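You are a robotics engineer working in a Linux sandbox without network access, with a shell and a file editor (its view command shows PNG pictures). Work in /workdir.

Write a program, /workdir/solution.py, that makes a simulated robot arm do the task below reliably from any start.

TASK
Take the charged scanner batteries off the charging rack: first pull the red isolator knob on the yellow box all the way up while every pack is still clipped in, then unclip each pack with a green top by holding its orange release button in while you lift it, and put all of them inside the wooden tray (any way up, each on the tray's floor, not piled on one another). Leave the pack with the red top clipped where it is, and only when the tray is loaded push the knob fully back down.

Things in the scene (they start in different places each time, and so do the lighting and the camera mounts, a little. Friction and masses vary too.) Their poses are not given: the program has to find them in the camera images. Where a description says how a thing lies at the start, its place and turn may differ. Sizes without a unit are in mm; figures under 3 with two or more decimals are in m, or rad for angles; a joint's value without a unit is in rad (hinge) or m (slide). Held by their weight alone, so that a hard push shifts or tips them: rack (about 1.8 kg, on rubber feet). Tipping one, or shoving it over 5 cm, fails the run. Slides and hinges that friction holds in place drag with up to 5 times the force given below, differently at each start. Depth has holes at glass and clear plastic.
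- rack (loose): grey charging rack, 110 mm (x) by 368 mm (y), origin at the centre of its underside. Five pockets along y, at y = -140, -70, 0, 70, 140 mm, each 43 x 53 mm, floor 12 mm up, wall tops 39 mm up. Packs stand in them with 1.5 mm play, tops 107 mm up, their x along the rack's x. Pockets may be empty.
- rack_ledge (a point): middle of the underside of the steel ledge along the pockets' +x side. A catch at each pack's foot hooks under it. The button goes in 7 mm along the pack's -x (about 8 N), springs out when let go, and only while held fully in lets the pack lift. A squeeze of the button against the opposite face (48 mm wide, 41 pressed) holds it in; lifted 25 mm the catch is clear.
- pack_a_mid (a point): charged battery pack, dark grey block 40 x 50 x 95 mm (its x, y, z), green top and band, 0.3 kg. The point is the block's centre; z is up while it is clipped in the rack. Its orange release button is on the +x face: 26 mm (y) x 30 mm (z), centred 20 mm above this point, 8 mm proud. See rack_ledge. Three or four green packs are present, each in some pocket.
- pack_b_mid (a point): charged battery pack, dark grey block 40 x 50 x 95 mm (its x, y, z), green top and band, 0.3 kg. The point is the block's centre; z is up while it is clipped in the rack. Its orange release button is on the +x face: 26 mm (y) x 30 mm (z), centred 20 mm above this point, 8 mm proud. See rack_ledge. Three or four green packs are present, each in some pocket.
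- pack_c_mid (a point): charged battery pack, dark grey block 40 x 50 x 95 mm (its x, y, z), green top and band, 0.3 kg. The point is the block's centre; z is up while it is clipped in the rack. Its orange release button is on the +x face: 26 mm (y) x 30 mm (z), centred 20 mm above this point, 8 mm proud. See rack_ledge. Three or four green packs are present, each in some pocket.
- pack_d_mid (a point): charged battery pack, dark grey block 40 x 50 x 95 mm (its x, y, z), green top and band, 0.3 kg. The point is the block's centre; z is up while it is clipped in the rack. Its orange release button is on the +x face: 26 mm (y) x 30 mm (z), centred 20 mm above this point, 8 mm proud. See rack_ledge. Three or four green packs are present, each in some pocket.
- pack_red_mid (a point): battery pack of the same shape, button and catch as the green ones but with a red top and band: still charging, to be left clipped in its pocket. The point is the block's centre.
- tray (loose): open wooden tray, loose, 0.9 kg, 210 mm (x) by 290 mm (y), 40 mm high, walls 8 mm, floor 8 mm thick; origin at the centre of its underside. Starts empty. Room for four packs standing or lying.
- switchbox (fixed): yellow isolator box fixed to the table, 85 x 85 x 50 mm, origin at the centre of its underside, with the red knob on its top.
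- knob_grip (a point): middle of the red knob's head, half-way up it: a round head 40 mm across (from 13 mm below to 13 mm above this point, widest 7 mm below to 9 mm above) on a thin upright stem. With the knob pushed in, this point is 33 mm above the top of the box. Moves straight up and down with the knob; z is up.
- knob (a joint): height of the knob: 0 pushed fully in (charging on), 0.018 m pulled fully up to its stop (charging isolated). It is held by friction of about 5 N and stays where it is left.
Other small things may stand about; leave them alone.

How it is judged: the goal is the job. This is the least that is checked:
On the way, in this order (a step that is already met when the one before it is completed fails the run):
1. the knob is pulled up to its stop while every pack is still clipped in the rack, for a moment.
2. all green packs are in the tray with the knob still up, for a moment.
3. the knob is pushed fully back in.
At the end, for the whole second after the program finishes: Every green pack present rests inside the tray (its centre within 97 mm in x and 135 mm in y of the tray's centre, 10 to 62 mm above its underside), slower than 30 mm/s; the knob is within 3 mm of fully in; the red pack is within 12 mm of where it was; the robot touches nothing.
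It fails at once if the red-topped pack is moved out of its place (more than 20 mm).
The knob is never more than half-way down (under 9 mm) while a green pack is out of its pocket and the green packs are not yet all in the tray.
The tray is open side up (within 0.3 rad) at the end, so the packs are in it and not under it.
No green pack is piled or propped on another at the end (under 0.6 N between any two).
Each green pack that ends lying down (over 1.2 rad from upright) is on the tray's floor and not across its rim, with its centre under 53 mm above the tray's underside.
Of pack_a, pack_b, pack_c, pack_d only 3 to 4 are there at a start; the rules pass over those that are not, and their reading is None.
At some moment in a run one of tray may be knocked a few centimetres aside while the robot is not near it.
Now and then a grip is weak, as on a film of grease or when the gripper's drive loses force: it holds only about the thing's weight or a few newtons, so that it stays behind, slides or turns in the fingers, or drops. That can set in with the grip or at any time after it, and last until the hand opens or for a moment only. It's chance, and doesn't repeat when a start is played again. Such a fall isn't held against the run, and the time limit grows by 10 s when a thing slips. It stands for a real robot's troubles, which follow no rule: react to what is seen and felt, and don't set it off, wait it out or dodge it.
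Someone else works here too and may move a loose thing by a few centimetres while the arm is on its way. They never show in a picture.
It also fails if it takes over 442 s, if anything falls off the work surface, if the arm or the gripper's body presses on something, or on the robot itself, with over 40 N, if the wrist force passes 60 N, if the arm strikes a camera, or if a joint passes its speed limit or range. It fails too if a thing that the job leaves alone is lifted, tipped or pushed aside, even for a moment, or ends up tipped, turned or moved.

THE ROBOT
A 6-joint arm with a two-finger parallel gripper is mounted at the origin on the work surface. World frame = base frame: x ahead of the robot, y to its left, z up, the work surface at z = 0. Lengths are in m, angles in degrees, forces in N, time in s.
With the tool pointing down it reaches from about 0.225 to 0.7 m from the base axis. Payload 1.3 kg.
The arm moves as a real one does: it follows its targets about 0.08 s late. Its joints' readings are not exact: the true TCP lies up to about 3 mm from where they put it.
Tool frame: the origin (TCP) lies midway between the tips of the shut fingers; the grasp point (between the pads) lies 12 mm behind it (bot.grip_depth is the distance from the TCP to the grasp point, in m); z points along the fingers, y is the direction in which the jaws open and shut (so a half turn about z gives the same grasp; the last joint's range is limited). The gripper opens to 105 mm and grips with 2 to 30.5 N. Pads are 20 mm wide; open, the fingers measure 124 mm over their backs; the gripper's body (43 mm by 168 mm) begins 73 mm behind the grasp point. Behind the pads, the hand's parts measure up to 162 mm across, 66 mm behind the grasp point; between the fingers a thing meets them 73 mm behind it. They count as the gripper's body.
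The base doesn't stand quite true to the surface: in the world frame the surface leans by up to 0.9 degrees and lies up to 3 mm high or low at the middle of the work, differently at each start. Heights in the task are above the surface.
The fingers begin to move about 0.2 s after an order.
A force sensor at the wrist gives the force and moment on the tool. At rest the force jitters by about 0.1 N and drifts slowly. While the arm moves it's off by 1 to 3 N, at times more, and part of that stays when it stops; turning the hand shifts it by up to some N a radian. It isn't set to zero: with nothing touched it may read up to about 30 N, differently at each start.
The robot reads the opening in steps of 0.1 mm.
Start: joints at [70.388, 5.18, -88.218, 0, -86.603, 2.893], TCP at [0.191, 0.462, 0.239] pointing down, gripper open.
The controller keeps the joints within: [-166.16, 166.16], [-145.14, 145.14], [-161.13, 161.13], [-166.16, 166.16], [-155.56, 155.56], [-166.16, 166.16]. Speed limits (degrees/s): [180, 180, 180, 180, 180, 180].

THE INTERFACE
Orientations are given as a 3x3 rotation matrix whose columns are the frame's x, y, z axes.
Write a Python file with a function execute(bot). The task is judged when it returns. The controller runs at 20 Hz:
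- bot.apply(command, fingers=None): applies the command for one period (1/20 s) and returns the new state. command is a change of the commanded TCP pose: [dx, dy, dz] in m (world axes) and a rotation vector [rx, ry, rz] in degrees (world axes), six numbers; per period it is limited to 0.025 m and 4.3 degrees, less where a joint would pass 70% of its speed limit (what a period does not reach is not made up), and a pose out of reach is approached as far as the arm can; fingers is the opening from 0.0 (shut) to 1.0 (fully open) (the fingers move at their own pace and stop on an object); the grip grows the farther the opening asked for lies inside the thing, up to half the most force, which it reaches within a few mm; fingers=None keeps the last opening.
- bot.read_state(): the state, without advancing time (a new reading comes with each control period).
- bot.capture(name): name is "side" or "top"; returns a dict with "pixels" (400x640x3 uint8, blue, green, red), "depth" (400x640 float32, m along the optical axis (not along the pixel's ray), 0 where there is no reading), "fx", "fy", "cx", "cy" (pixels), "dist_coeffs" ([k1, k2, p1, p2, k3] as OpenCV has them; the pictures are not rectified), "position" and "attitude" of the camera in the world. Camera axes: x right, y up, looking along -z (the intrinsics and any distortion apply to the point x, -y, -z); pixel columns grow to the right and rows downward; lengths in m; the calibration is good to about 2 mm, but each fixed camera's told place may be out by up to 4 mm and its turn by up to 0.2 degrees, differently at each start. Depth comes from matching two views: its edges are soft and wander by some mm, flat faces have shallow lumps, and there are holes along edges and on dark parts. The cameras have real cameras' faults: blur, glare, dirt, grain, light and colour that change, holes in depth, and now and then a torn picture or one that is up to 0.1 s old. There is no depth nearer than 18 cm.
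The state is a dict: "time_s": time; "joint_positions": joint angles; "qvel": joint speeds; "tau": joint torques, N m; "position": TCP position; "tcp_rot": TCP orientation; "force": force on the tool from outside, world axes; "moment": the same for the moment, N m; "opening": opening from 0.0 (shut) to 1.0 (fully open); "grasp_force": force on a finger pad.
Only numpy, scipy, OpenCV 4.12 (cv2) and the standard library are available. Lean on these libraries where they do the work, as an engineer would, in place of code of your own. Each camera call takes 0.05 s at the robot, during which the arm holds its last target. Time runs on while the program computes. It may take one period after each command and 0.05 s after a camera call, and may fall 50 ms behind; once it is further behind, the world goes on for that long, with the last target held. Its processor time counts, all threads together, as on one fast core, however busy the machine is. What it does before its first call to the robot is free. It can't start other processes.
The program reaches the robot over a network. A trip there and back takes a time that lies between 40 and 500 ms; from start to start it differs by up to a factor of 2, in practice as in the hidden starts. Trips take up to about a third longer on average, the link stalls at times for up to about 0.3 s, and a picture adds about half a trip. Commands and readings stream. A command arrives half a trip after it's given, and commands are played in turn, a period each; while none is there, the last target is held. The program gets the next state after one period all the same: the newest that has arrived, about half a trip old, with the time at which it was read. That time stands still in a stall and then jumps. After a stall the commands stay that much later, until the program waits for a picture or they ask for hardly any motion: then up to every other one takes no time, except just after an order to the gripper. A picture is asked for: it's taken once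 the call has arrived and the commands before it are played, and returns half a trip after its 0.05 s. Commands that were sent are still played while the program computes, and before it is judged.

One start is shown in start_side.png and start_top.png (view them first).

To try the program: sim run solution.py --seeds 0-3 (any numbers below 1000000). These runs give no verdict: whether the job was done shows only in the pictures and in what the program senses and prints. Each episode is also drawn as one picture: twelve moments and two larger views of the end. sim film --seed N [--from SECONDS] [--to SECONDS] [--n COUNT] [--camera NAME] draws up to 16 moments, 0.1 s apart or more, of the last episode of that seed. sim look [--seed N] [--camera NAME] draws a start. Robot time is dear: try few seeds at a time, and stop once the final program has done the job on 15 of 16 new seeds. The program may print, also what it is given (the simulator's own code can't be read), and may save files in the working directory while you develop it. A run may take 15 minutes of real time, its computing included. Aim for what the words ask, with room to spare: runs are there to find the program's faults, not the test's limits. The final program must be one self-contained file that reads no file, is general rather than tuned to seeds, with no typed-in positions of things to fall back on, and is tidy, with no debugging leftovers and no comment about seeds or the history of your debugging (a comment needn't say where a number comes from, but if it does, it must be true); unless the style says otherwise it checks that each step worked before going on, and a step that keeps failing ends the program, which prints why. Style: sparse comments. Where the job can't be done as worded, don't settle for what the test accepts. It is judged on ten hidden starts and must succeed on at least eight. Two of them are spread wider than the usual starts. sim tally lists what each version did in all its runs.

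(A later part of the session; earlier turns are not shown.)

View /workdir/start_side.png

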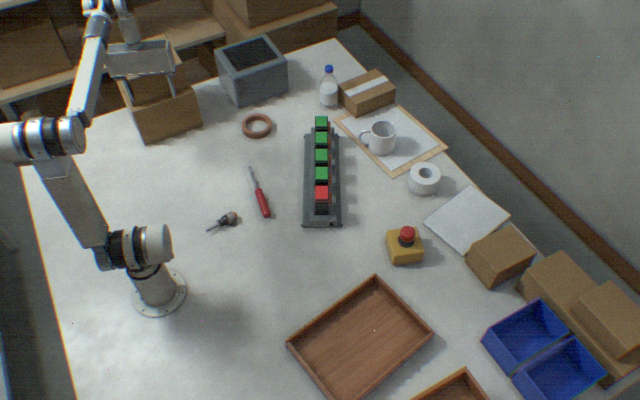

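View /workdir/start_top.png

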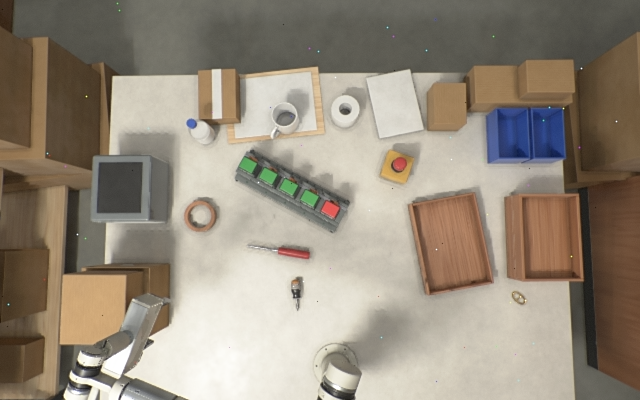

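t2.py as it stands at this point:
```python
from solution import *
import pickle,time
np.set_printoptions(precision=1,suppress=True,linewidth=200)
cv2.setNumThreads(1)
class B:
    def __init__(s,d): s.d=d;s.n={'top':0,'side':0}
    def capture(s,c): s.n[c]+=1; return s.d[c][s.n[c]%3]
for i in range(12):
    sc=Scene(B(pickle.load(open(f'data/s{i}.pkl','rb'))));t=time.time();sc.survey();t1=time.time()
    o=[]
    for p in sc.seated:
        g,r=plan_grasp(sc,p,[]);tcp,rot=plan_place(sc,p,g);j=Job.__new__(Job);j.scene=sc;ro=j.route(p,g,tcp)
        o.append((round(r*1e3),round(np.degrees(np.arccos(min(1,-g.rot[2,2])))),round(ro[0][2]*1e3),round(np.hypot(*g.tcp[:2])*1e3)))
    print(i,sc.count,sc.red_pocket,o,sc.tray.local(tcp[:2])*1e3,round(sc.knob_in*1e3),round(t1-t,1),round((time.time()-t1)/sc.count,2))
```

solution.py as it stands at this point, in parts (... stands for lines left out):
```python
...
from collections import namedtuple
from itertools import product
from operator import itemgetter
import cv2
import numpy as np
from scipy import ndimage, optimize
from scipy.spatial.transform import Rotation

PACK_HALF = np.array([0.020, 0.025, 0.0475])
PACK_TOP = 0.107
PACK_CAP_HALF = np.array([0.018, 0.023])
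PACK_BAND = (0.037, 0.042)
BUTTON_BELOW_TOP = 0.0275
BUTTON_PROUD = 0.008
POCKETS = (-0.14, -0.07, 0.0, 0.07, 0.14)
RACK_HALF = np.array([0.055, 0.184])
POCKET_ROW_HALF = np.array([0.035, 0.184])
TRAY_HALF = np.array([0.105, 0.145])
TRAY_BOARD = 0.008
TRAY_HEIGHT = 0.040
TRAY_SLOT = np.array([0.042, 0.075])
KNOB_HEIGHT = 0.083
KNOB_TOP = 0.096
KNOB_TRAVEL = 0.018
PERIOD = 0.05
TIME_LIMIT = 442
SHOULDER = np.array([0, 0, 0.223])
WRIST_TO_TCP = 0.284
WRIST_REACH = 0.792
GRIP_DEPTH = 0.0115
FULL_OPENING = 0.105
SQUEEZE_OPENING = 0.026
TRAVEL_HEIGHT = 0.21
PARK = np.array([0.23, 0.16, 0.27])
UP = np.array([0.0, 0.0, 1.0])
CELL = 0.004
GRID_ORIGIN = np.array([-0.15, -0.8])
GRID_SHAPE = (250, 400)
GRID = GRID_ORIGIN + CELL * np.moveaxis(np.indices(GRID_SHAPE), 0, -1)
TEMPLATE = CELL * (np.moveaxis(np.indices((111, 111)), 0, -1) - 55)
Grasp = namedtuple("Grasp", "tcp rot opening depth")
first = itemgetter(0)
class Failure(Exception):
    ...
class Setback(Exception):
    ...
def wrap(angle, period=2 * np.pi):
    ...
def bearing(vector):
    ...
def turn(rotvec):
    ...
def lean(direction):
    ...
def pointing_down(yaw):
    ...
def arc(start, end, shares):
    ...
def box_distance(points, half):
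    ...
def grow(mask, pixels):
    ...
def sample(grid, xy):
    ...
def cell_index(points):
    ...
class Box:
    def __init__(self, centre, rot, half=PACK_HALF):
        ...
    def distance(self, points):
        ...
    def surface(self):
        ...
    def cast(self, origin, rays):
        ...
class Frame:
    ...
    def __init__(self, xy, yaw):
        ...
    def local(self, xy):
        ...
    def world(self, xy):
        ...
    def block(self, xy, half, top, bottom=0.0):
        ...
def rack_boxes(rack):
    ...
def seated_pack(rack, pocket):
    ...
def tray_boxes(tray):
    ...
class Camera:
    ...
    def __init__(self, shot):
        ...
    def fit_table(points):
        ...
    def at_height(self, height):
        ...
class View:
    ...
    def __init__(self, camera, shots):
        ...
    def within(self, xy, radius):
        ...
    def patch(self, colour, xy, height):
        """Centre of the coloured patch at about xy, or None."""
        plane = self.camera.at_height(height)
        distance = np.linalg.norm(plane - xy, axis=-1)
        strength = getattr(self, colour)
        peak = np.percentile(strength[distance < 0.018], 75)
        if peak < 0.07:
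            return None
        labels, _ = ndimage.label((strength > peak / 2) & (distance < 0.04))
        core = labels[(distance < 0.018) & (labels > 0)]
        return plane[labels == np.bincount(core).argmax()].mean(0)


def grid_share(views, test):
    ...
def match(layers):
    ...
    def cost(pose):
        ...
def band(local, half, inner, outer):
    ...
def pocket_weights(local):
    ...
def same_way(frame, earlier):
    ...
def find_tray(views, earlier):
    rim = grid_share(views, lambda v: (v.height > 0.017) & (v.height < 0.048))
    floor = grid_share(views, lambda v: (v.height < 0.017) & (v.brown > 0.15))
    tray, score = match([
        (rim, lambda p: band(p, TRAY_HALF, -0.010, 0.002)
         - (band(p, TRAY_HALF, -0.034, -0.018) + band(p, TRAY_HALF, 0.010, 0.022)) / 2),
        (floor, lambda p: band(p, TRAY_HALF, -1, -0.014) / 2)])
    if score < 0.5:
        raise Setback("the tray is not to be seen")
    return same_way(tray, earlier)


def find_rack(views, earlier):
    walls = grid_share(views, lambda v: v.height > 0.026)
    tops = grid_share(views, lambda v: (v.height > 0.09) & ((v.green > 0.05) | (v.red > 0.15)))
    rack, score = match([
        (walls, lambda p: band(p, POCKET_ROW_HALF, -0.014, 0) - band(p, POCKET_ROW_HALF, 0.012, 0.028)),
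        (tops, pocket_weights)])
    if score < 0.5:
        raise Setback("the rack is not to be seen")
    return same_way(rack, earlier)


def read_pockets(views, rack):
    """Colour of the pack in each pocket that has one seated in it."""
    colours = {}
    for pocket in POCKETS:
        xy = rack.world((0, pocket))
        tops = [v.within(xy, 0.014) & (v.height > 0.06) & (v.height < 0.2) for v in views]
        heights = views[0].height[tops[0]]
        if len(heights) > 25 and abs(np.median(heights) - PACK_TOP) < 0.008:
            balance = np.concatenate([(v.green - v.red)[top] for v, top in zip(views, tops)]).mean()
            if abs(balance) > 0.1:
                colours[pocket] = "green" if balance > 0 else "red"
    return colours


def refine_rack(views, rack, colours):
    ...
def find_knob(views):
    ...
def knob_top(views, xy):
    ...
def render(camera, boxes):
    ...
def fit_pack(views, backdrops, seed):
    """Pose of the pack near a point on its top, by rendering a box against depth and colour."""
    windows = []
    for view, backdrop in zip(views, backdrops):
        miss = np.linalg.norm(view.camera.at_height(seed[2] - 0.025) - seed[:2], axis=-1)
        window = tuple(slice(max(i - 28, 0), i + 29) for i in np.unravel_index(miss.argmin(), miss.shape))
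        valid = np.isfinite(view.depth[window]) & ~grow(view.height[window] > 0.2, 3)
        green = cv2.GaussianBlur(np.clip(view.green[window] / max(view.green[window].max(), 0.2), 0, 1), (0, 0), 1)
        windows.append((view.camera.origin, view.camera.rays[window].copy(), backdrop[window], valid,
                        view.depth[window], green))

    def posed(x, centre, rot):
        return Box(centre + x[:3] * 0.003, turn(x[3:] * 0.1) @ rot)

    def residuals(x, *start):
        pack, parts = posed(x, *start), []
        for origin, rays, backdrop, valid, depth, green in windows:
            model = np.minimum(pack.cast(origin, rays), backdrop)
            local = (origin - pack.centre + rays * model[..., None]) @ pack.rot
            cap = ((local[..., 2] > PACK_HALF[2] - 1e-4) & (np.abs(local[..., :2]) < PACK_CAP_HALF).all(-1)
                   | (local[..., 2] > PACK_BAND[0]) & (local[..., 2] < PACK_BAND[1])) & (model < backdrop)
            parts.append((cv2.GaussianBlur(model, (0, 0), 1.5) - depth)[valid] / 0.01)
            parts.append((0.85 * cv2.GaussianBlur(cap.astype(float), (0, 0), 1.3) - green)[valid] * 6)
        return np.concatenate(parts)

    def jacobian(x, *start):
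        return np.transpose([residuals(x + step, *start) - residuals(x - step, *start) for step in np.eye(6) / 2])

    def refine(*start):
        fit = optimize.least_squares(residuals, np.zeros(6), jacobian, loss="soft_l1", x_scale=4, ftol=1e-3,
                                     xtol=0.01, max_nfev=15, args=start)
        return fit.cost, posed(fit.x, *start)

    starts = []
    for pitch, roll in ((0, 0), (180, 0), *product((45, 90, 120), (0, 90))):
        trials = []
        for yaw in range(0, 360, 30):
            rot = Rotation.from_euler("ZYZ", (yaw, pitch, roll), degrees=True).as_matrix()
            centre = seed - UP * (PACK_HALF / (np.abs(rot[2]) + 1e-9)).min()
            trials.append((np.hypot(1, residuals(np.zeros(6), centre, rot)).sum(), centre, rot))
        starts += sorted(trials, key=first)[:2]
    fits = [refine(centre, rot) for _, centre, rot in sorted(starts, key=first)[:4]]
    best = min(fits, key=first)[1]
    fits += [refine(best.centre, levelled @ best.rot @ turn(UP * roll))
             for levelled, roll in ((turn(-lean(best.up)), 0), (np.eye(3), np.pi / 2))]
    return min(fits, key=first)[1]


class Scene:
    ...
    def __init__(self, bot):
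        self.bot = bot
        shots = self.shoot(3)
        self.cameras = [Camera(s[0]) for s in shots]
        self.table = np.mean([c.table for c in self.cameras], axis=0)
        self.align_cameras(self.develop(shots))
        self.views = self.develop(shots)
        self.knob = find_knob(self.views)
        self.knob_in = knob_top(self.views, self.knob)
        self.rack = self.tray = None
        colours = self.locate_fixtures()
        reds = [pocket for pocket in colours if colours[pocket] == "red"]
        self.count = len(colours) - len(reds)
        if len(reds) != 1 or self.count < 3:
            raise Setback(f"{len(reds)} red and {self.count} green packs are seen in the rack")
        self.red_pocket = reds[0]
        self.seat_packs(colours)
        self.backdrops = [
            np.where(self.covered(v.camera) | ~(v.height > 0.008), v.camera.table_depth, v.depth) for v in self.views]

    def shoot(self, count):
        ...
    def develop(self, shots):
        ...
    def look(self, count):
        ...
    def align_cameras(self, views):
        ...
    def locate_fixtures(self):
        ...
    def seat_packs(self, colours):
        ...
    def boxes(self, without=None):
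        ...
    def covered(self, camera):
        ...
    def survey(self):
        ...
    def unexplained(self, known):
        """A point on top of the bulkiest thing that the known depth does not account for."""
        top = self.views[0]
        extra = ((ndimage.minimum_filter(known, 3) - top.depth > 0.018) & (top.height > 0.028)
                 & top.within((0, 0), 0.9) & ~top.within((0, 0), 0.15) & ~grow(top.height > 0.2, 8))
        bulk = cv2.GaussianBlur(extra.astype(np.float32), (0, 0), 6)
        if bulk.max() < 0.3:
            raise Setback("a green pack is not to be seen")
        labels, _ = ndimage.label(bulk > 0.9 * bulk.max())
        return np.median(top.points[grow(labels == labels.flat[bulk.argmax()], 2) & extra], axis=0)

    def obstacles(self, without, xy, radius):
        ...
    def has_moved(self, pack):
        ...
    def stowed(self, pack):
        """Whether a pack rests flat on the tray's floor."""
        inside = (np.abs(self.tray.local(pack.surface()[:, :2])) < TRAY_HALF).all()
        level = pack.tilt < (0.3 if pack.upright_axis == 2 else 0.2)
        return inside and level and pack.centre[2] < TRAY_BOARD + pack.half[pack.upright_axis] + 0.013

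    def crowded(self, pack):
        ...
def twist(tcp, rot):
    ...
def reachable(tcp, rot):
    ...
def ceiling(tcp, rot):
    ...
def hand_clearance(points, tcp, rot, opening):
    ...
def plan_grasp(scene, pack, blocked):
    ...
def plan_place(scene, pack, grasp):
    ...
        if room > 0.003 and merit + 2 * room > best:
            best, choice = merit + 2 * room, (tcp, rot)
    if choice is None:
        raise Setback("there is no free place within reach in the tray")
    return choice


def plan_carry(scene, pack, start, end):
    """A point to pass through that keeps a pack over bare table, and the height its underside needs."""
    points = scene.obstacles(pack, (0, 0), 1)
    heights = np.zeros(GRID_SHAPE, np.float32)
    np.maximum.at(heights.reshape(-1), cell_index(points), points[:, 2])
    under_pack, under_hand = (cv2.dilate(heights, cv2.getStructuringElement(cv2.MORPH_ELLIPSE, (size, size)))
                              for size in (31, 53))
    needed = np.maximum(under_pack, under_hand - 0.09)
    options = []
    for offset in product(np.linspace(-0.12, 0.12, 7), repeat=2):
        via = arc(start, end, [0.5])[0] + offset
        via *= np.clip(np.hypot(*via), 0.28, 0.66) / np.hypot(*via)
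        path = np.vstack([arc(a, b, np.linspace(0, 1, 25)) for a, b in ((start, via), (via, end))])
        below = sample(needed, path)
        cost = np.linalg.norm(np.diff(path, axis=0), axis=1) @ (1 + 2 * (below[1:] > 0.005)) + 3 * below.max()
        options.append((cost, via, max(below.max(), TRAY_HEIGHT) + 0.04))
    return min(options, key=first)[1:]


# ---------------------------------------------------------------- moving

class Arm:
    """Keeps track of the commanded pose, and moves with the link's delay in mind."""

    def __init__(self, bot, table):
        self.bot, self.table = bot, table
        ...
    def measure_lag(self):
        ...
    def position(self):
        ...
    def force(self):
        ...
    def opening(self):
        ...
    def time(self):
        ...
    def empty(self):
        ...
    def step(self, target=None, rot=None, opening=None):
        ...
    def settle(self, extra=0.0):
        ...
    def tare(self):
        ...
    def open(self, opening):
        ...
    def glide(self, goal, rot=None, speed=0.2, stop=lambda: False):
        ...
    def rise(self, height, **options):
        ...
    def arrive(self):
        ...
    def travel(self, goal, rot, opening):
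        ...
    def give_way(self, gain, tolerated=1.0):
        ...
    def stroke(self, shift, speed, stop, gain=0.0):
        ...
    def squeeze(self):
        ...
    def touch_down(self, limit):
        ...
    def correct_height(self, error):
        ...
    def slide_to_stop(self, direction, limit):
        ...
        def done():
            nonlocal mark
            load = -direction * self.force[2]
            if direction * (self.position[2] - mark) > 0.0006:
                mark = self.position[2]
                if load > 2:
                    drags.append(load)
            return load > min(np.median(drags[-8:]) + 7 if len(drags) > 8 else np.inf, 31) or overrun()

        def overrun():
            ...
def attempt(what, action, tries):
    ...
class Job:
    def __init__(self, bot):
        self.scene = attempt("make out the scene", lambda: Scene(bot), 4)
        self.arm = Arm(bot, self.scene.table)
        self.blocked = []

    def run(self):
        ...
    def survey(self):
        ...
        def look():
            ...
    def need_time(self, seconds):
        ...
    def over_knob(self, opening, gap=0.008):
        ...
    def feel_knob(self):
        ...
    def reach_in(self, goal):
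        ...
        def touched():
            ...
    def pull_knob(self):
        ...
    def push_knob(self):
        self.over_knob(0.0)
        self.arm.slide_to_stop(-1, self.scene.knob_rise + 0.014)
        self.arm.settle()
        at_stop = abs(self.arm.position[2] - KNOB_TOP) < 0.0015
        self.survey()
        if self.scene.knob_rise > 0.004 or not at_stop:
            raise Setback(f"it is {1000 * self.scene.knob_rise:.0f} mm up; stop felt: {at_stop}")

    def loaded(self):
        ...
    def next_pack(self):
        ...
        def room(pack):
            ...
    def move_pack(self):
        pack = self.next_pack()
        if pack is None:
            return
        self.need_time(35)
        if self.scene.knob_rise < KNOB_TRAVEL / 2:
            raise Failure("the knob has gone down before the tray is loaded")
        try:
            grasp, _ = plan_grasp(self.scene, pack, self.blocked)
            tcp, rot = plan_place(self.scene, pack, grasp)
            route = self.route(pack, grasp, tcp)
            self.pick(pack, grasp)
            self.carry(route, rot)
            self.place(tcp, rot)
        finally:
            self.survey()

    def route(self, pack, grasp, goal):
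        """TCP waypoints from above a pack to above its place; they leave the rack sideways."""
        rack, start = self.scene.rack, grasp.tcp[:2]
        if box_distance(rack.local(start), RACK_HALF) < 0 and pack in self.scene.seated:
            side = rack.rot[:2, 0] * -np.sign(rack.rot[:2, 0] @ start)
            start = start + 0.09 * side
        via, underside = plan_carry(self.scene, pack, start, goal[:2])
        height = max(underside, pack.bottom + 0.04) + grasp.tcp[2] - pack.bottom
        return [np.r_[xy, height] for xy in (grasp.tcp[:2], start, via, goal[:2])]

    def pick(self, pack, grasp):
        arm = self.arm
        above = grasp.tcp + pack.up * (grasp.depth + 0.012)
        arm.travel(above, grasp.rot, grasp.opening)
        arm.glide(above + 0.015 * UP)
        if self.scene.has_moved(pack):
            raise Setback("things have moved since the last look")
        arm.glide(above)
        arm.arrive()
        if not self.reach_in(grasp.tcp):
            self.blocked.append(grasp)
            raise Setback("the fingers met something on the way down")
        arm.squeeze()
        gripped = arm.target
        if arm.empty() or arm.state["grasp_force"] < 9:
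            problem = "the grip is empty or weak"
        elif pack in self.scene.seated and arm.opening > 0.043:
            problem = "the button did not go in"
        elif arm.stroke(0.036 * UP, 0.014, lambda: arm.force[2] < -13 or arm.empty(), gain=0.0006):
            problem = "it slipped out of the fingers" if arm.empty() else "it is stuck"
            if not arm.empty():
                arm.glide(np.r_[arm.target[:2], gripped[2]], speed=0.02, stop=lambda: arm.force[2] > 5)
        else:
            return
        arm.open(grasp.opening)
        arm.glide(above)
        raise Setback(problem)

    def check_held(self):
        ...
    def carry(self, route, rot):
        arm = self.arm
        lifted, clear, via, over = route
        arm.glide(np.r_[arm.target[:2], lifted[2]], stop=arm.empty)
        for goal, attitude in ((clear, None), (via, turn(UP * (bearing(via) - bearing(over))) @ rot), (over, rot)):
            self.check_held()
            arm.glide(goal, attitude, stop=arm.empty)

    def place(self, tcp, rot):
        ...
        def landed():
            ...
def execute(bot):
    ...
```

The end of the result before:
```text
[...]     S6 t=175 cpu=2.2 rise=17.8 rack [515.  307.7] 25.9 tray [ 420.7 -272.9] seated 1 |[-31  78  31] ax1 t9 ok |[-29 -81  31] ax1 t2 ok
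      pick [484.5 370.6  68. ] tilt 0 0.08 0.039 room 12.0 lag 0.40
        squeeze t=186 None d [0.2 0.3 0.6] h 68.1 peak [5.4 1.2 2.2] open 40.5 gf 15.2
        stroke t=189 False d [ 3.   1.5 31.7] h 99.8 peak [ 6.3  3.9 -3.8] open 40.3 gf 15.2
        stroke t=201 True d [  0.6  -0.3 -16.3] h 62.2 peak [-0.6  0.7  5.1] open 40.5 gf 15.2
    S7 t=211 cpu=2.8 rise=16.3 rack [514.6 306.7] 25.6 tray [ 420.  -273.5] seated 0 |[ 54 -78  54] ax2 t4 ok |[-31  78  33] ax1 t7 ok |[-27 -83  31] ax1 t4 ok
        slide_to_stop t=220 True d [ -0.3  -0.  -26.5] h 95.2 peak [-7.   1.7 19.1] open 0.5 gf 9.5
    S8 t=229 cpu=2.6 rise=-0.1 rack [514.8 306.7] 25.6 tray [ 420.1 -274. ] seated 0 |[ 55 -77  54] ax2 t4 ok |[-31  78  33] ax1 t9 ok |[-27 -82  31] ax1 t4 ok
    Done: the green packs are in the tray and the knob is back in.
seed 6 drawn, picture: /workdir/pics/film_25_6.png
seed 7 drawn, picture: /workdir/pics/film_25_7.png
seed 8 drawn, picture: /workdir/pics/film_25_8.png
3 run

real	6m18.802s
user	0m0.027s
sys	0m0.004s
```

```bash
cd /workdir; python3 rp.py 0.4507:2,3,4,5,6,7 0.3898:4 0.4357:2,3,5,6
```

View /workdir/m.png

View /workdir/pics/film_25_7.png

```text
0.4507 2 2.3 [(array([-344.7,   30.4,   20.8]), 0, 3, -67, False)]
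0.4507 3 2.0 [(array([-352.5,   20.2,   20.9]), 0, 4, -40, False)]
0.4507 4 2.2 [(array([ 29.7, -75.4,  25.8]), 1, 15, 0, False)]
0.4507 5 2.1 [(array([ 27.5, -83.9,  24.3]), 1, 14, 8, False)]
0.4507 6 2.2 [(array([ 27.6, -73. ,  25.3]), 1, 17, 0, False)]
0.4507 7 2.3 [(array([ 28.4, -68.6,  26.1]), 0, 5, -2, True)]
0.3898 4 3.1 [(array([-57. ,  87.2,  28.2]), 0, 3, 89, True), (array([369.3, 167.6,  37.5]), 0, 30, -42, False), (array([-52.4, -43.8,  53.5]), 2, 1, 88, True)]
0.4357 2 1.9 [(array([602.5, 113.7,  21.7]), 1, 8, 87, False)]
0.4357 3 2.0 [(array([222. , -39.3,  21.2]), 1, 8, 20, False)]
0.4357 5 2.6 [(array([-51.3, 101.6,  46.4]), 1, 25, -20, False), (array([-28.6, -81.7,  31.6]), 1, 2, 0, True)]
0.4357 6 2.6 [(array([-31.4,  78.1,  31.3]), 1, 9, 1, True), (array([-29. , -81.4,  30.8]), 1, 2, 0, True)]
```

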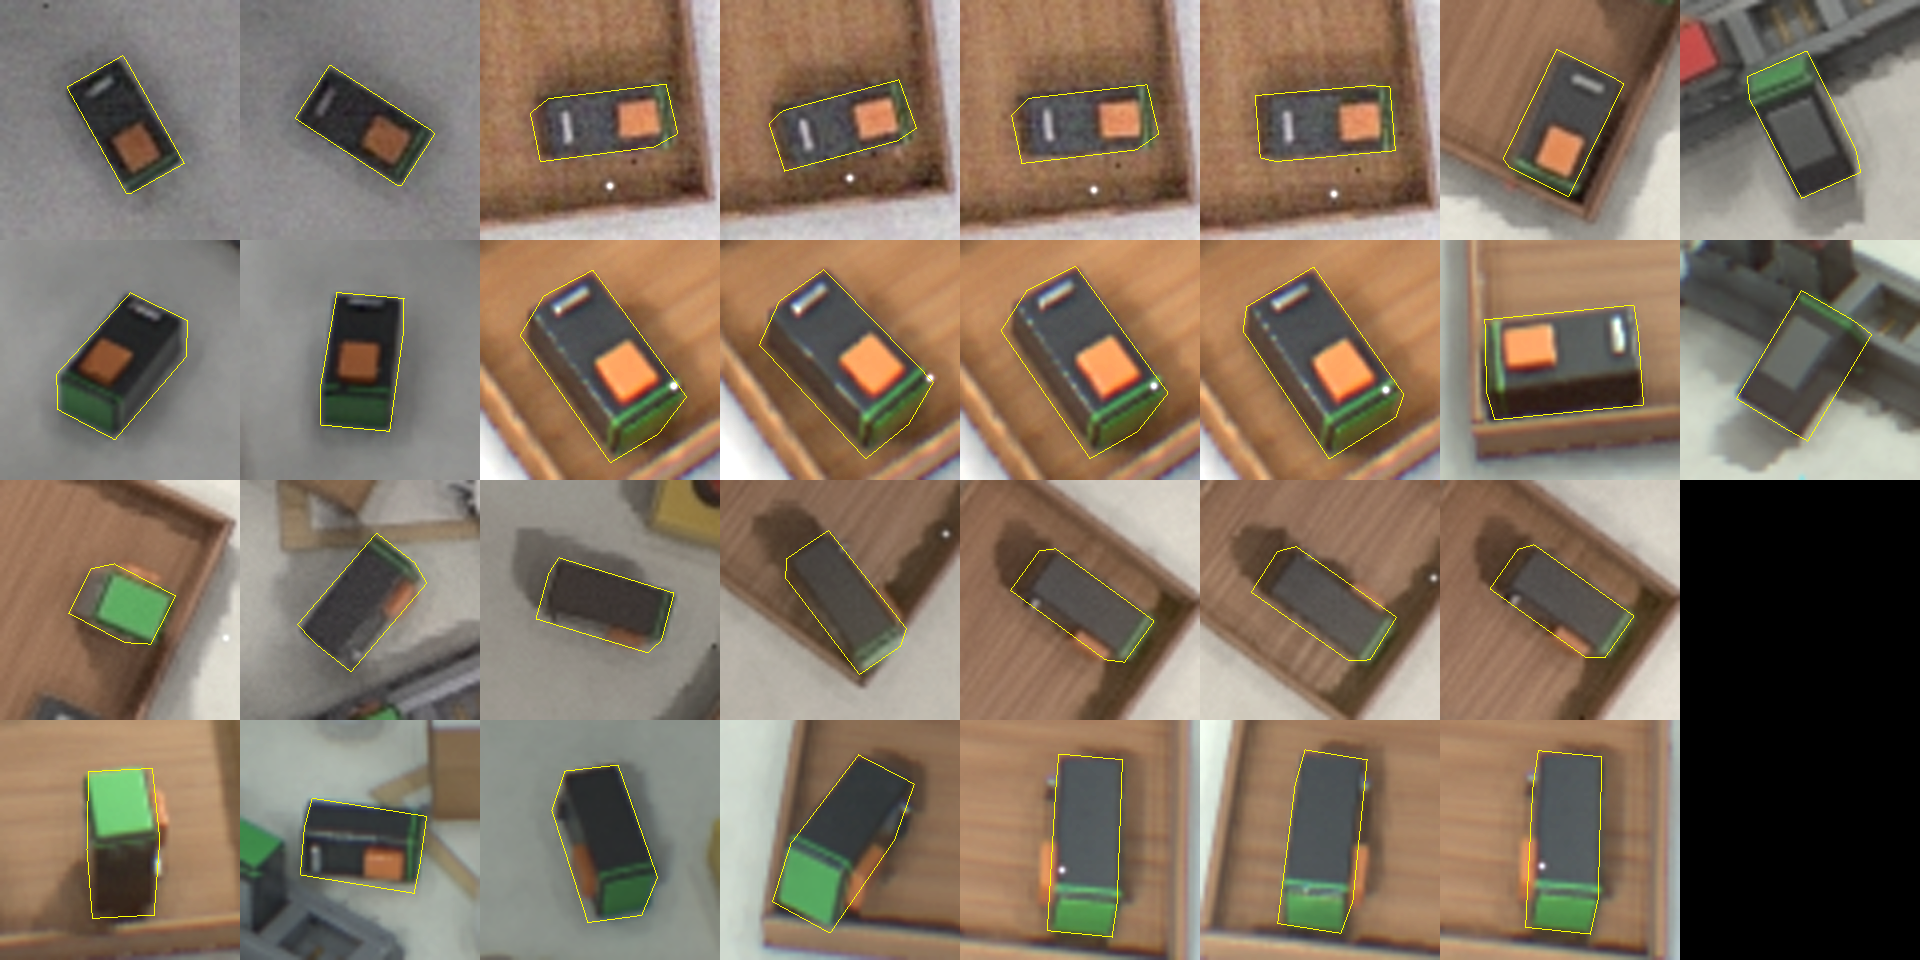

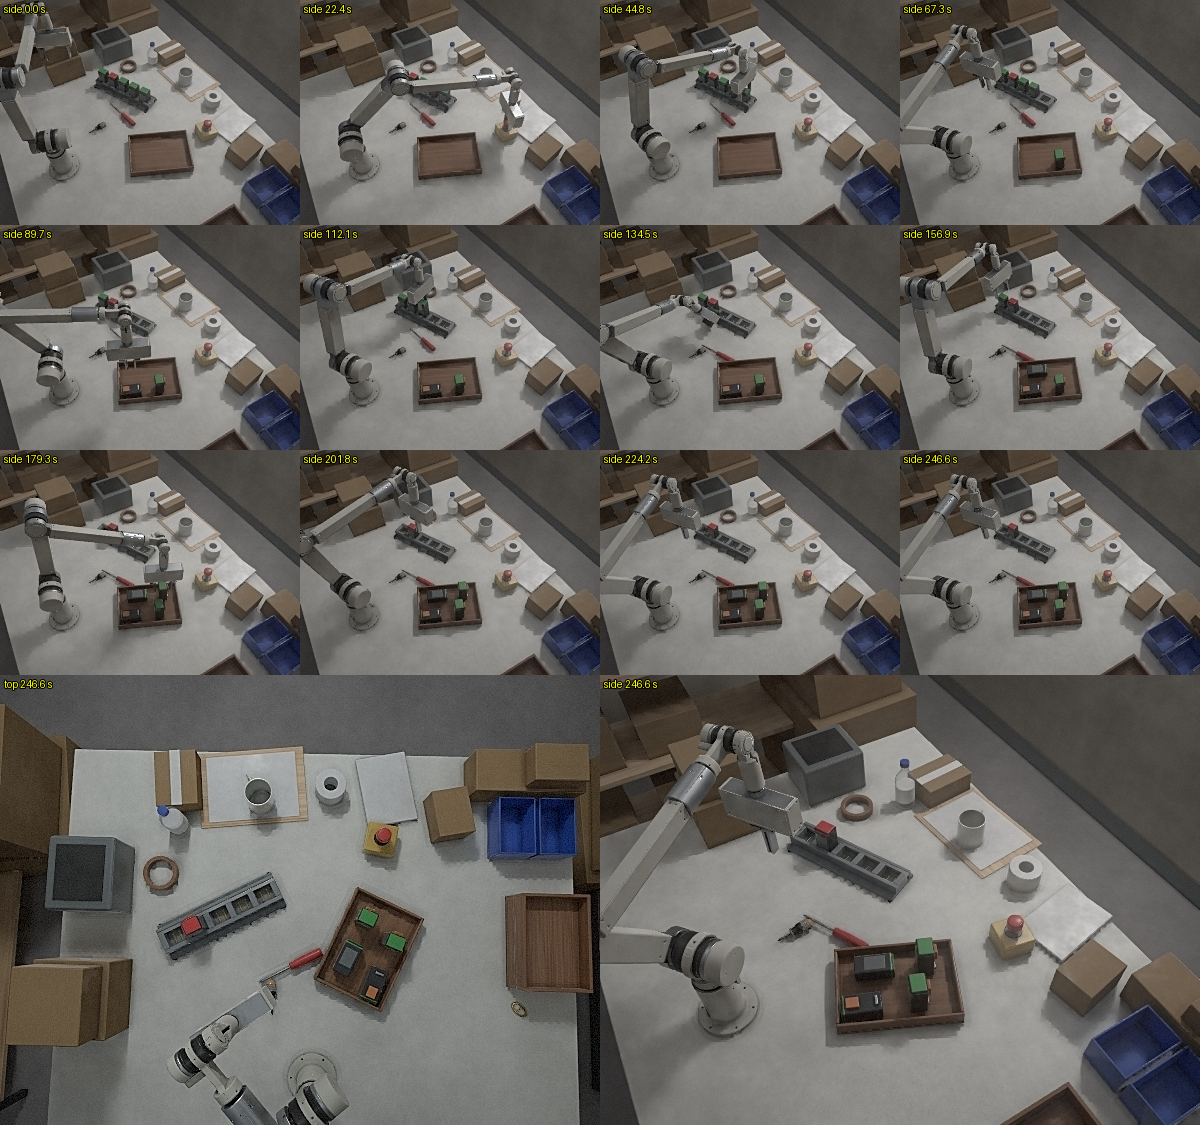

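```bash
cd /workdir; python3 - <<'E'
s=open('solution.py').read()
def rep(a,b):
    global s
    assert s.count(a)==1,a
    s=s.replace(a,b)
rep("BUTTON_PROUD = 0.008\n","BUTTON_PROUD = 0.008\nBUTTON_CENTRE = np.array([0.024, 0, 0.020])\nBUTTON_HALF = np.array([0.004, 0.013, 0.015])\n")
rep('''        for origin, rays, backdrop, valid, depth, green in windows:
            model = np.minimum(pack.cast(origin, rays), backdrop)
''','''        button = Box(pack.centre + pack.rot @ BUTTON_CENTRE, pack.rot, BUTTON_HALF)
        for origin, rays, backdrop, valid, depth, green in windows:
            model = np.min([pack.cast(origin, rays), button.cast(origin, rays), backdrop], axis=0)
''')
rep('''    fits += [refine(best.centre, levelled @ best.rot @ turn(UP * roll))
             for levelled, roll in ((turn(-lean(best.up)), 0), (np.eye(3), np.pi / 2))]
''','''    rot = turn(-lean(best.up)) @ best.rot if best.tilt < 0.35 else best.rot
    fits += [refine(best.centre, rot @ turn(UP * quarter * np.pi / 2)) for quarter in range(4)]
''')
rep('''        inside = (np.abs(self.tray.local(pack.surface()[:, :2])) < TRAY_HALF).all()
        level = pack.tilt < (0.3 if pack.upright_axis == 2 else 0.2)
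        return inside and level and pack.centre[2] < TRAY_BOARD + pack.half[pack.upright_axis] + 0.013
''','''        margin = (TRAY_HALF - np.abs(self.tray.local(pack.surface()[:, :2]))).min()
        could_lean = margin < TRAY_BOARD or self.crowded(pack)
        low = pack.centre[2] < TRAY_BOARD + pack.half[pack.upright_axis] + 0.013
        return margin > -0.003 and low and pack.tilt < (0.2 if could_lean else 0.4)
''')
rep('''    if score < 0.5:
        raise Setback("the tray''','''    if score < 0.5 or earlier and np.linalg.norm(tray.xy - earlier.xy) > 0.18:
        raise Setback("the tray''')
rep("abs(np.median(heights) - PACK_TOP) < 0.008","abs(np.median(heights) - PACK_TOP + 0.002) < 0.011")
rep('''            if abs(balance) > 0.1:
                colours[pocket] = "green" if balance > 0 else "red"
''','''            colours[pocket] = "green" if balance > 0.08 else "red" if balance < -0.08 else None
''')
rep('''"""Colour of the pack in each pocket that has one seated in it."""''','''"""Colour of the pack in each pocket that has one seated in it; None where that is unclear."""''')
rep('''        plane = self.camera.at_height(height)
        distance''','''        if colour is None:
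            return None
        plane = self.camera.at_height(height)
        distance''')
rep('''        if len(reds) != 1 or self.count < 3:
            raise Setback(f"{len(reds)} red and {self.count} green packs are seen in the rack")''','''        if len(reds) != 1 or self.count < 3 or None in colours.values():
            raise Setback(f"the packs in the rack look {list(colours.values())}")''')
rep('''        bulk = cv2.GaussianBlur(extra.astype(np.float32), (0, 0), 6)
''','''        bulk, seen = (cv2.GaussianBlur(np.float32(mask), (0, 0), 6) for mask in (extra, np.isfinite(top.depth)))
        bulk /= np.maximum(seen, 0.5)
''')
a=s.index("def plan_carry");b=s.index("# ---------------------------------------------------------------- moving")
s=s[:a]+'''def plan_carry(scene, pack, grasp, goal):
    """TCP waypoints from above a pack to above its place: low, and away from other people's things."""
    points = scene.obstacles(pack, (0, 0), 1)
    heights = np.zeros(GRID_SHAPE, np.float32)
    np.maximum.at(heights.reshape(-1), cell_index(points), points[:, 2])
    under_pack, under_hand = (cv2.dilate(heights, cv2.getStructuringElement(cv2.MORPH_ELLIPSE, (size, size)))
                              for size in (31, 53))
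    needed = np.maximum(under_pack, under_hand - 0.09)
    free = np.ones(GRID_SHAPE, bool)
    free.flat[cell_index(scene.clutter)] = False
    risk = 1 + (needed > 0.005) + 10 * np.clip(1 - CELL * ndimage.distance_transform_edt(free) / 0.12, 0, 1)
    start, end = grasp.tcp[:2], goal[:2]
    exits = [start]
    if pack in scene.seated:
        # Sideways out of the rack, a pack need not be lifted over its neighbours.
        tall = scene.clutter[scene.clutter[:, 2] > TRAY_HEIGHT, :2]
        exits += [xy for xy in start + np.outer((-0.09, 0.09), scene.rack.rot[:2, 0])
                  if np.hypot(*xy) < 0.7 and np.linalg.norm(tall - xy, axis=1).min(initial=1) > 0.11]
    options = []
    for clear, offset in product(exits, product(np.linspace(-0.12, 0.12, 7), repeat=2)):
        via = arc(clear, end, [0.5])[0] + offset
        via *= np.clip(np.hypot(*via), 0.28, 0.66) / np.hypot(*via)
        stops = (start, clear, via, end)
        path = np.vstack([arc(a, b, np.linspace(0, 1, 25)) for a, b in zip(stops, stops[1:])])
        below = max(sample(needed, path[25:]).max(), TRAY_HEIGHT, pack.bottom)
        exposure = np.linalg.norm(np.diff(path, axis=0), axis=1) + 0.002
        options.append((exposure @ sample(risk, path[1:]) + 6 * below, stops, below))
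    _, stops, below = min(options, key=first)
    return [np.r_[xy, below + 0.04 + grasp.tcp[2] - pack.bottom] for xy in stops]


'''+s[b:]
a=s.index("    def route(self");b=s.index("    def pick(self")
s=s[:a]+s[b:]
rep("self.route(pack, grasp, tcp)","plan_carry(self.scene, pack, grasp, tcp)")
rep("np.median(drags[-8:])","np.median(drags)")
rep("at_stop = abs(self.arm.position[2] - KNOB_TOP) < 0.0015","at_stop = -0.005 < self.arm.position[2] - KNOB_TOP < 0.0012")
rep("        self.blocked = []\n","        self.blocked = []\n        self.rack_error = np.zeros(3)\n")
rep('''        arm = self.arm
        above = grasp.tcp + pack.up''','''        arm, seated = self.arm, pack in self.scene.seated
        goal = grasp.tcp + self.rack_error * seated
        above = goal + pack.up''')
rep("self.reach_in(grasp.tcp)","self.reach_in(goal)")
rep("elif pack in self.scene.seated and arm.opening","elif seated and arm.opening")
rep('''        else:
            return
        arm.open(grasp''','''        else:
            if seated:
                # The pocket has drawn the hand to where the pack really stood.
                self.rack_error += 0.7 * (arm.position - goal) * (1, 1, 0)
            return
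        arm.open(grasp''')
open('solution.py','w').write(s)
E
sed -i 's/j=Job.__new__(Job);j.scene=sc;ro=j.route(p,g,tcp)/ro=plan_carry(sc,p,g,tcp)/' t2.py
python3 t2.py & python3 rp.py 0.4507:4,5,6,10 0.3898:4 0.4357:2,3,5,6 0.4040:5 0.4051:5 > o.txt; wait; cat o.txt
```

```text
0 3 -0.07 [(12, 0, 136, 536), (12, 0, 203, 534), (12, 0, 203, 567)] [-42. -75.] 97 1.4 0.14
1 4 -0.14 [(12, 0, 136, 700), (12, 0, 136, 690), (12, 0, 136, 688), (12, 0, 203, 692)] [-42. -75.] 93 1.6 0.12
2 3 0.14 [(12, 0, 203, 518), (12, 0, 203, 550), (12, 0, 203, 633)] [-42. -75.] 92 1.8 0.1
3 3 -0.07 [(12, 0, 136, 484), (12, 0, 203, 553), (12, 0, 203, 645)] [-42. -75.] 94 1.4 0.12
4 3 0.14 [(12, 0, 136, 528), (12, 0, 203, 569), (12, 0, 203, 664)] [-42. -75.] 92 2.0 0.15
5 3 -0.14 [(12, 0, 203, 496), (12, 0, 203, 493), (12, 0, 203, 499)] [ 42. -75.] 94 1.5 0.11
6 4 0.0 [(12, 0, 136, 685), (12, 0, 136, 678), (12, 0, 136, 686), (12, 0, 203, 701)] [ 42. -75.] 96 2.0 0.11
7 4 0.07 [(12, 0, 136, 538), (12, 0, 203, 529), (12, 0, 203, 529), (12, 0, 203, 556)] [-42. -75.] 92 1.8 0.15
8 3 0.0 [(12, 0, 136, 607), (12, 0, 136, 600), (12, 0, 203, 612)] [-42. -75.] 95 1.5 0.11
9 3 0.0 [(12, 0, 203, 542), (12, 0, 203, 548), (12, 0, 203, 586)] [-42. -75.] 93 1.7 0.12
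10 3 -0.07 [(12, 0, 203, 497), (12, 0, 203, 574), (12, 0, 203, 621)] [-42. -75.] 95 1.9 0.11
11 3 0.07 [(12, 0, 136, 578), (12, 0, 203, 578), (12, 0, 203, 587)] [-42.  75.] 95 1.4 0.11
0.4507 4 2.7 [(array([ 29.4, -73.1,  24.9]), 0, 5, 0, True)]
0.4507 5 2.6 [(array([ 26.7, -81.4,  24.6]), 0, 5, 7, True)]
0.4507 6 3.2 [(array([ 27.4, -70.8,  25.1]), 0, 7, 0, True)]
0.4507 10 6.2 [(array([-42.8, -67.9,  55.9]), 2, 34, 88, False), (array([39.4, 73.2, 53.5]), 2, 1, -89, True), (array([-43.3,  72.6,  53.4]), 2, 1, 90, True), (array([ 27.5, -69.4,  24.7]), 1, 11, -6, True)]
0.3898 4 4.9 [(array([-57.3,  87.1,  27.4]), 0, 4, 90, True), (array([369.6, 167.8,  37.2]), 0, 34, -45, False), (array([-53.1, -43.4,  53.3]), 2, 2, 89, True)]
0.4357 2 2.8 [(array([602.1, 113.9,  22.1]), 1, 7, 87, False)]
0.4357 3 2.3 [(array([222.7, -40.7,  21.2]), 1, 3, 20, False)]
0.4357 5 3.6 [(array([-50.8, 102.5,  46. ]), 1, 25, -20, False), (array([-28.6, -82.3,  31.1]), 1, 4, 0, True)]
0.4357 6 4.0 [(array([-31.5,  78.2,  31.2]), 1, 5, 0, True), (array([-28.9, -82.5,  30.2]), 1, 4, 1, True)]
0.4040 5 5.0 [(array([ 37. , -72.5,  53.7]), 2, 13, 89, True), (array([-39.5, -72. ,  51.7]), 2, 0, -83, True), (array([-40.8,  78.3,  55. ]), 2, 2, -85, True)]
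0.4051 5 6.2 [(array([-39.9, -68.2,  53. ]), 2, 1, -90, True), (array([-37.7,  74.2,  50.3]), 2, 3, -89, True), (array([ 45.5, -73.1,  51.7]), 2, 2, -88, True)]
```

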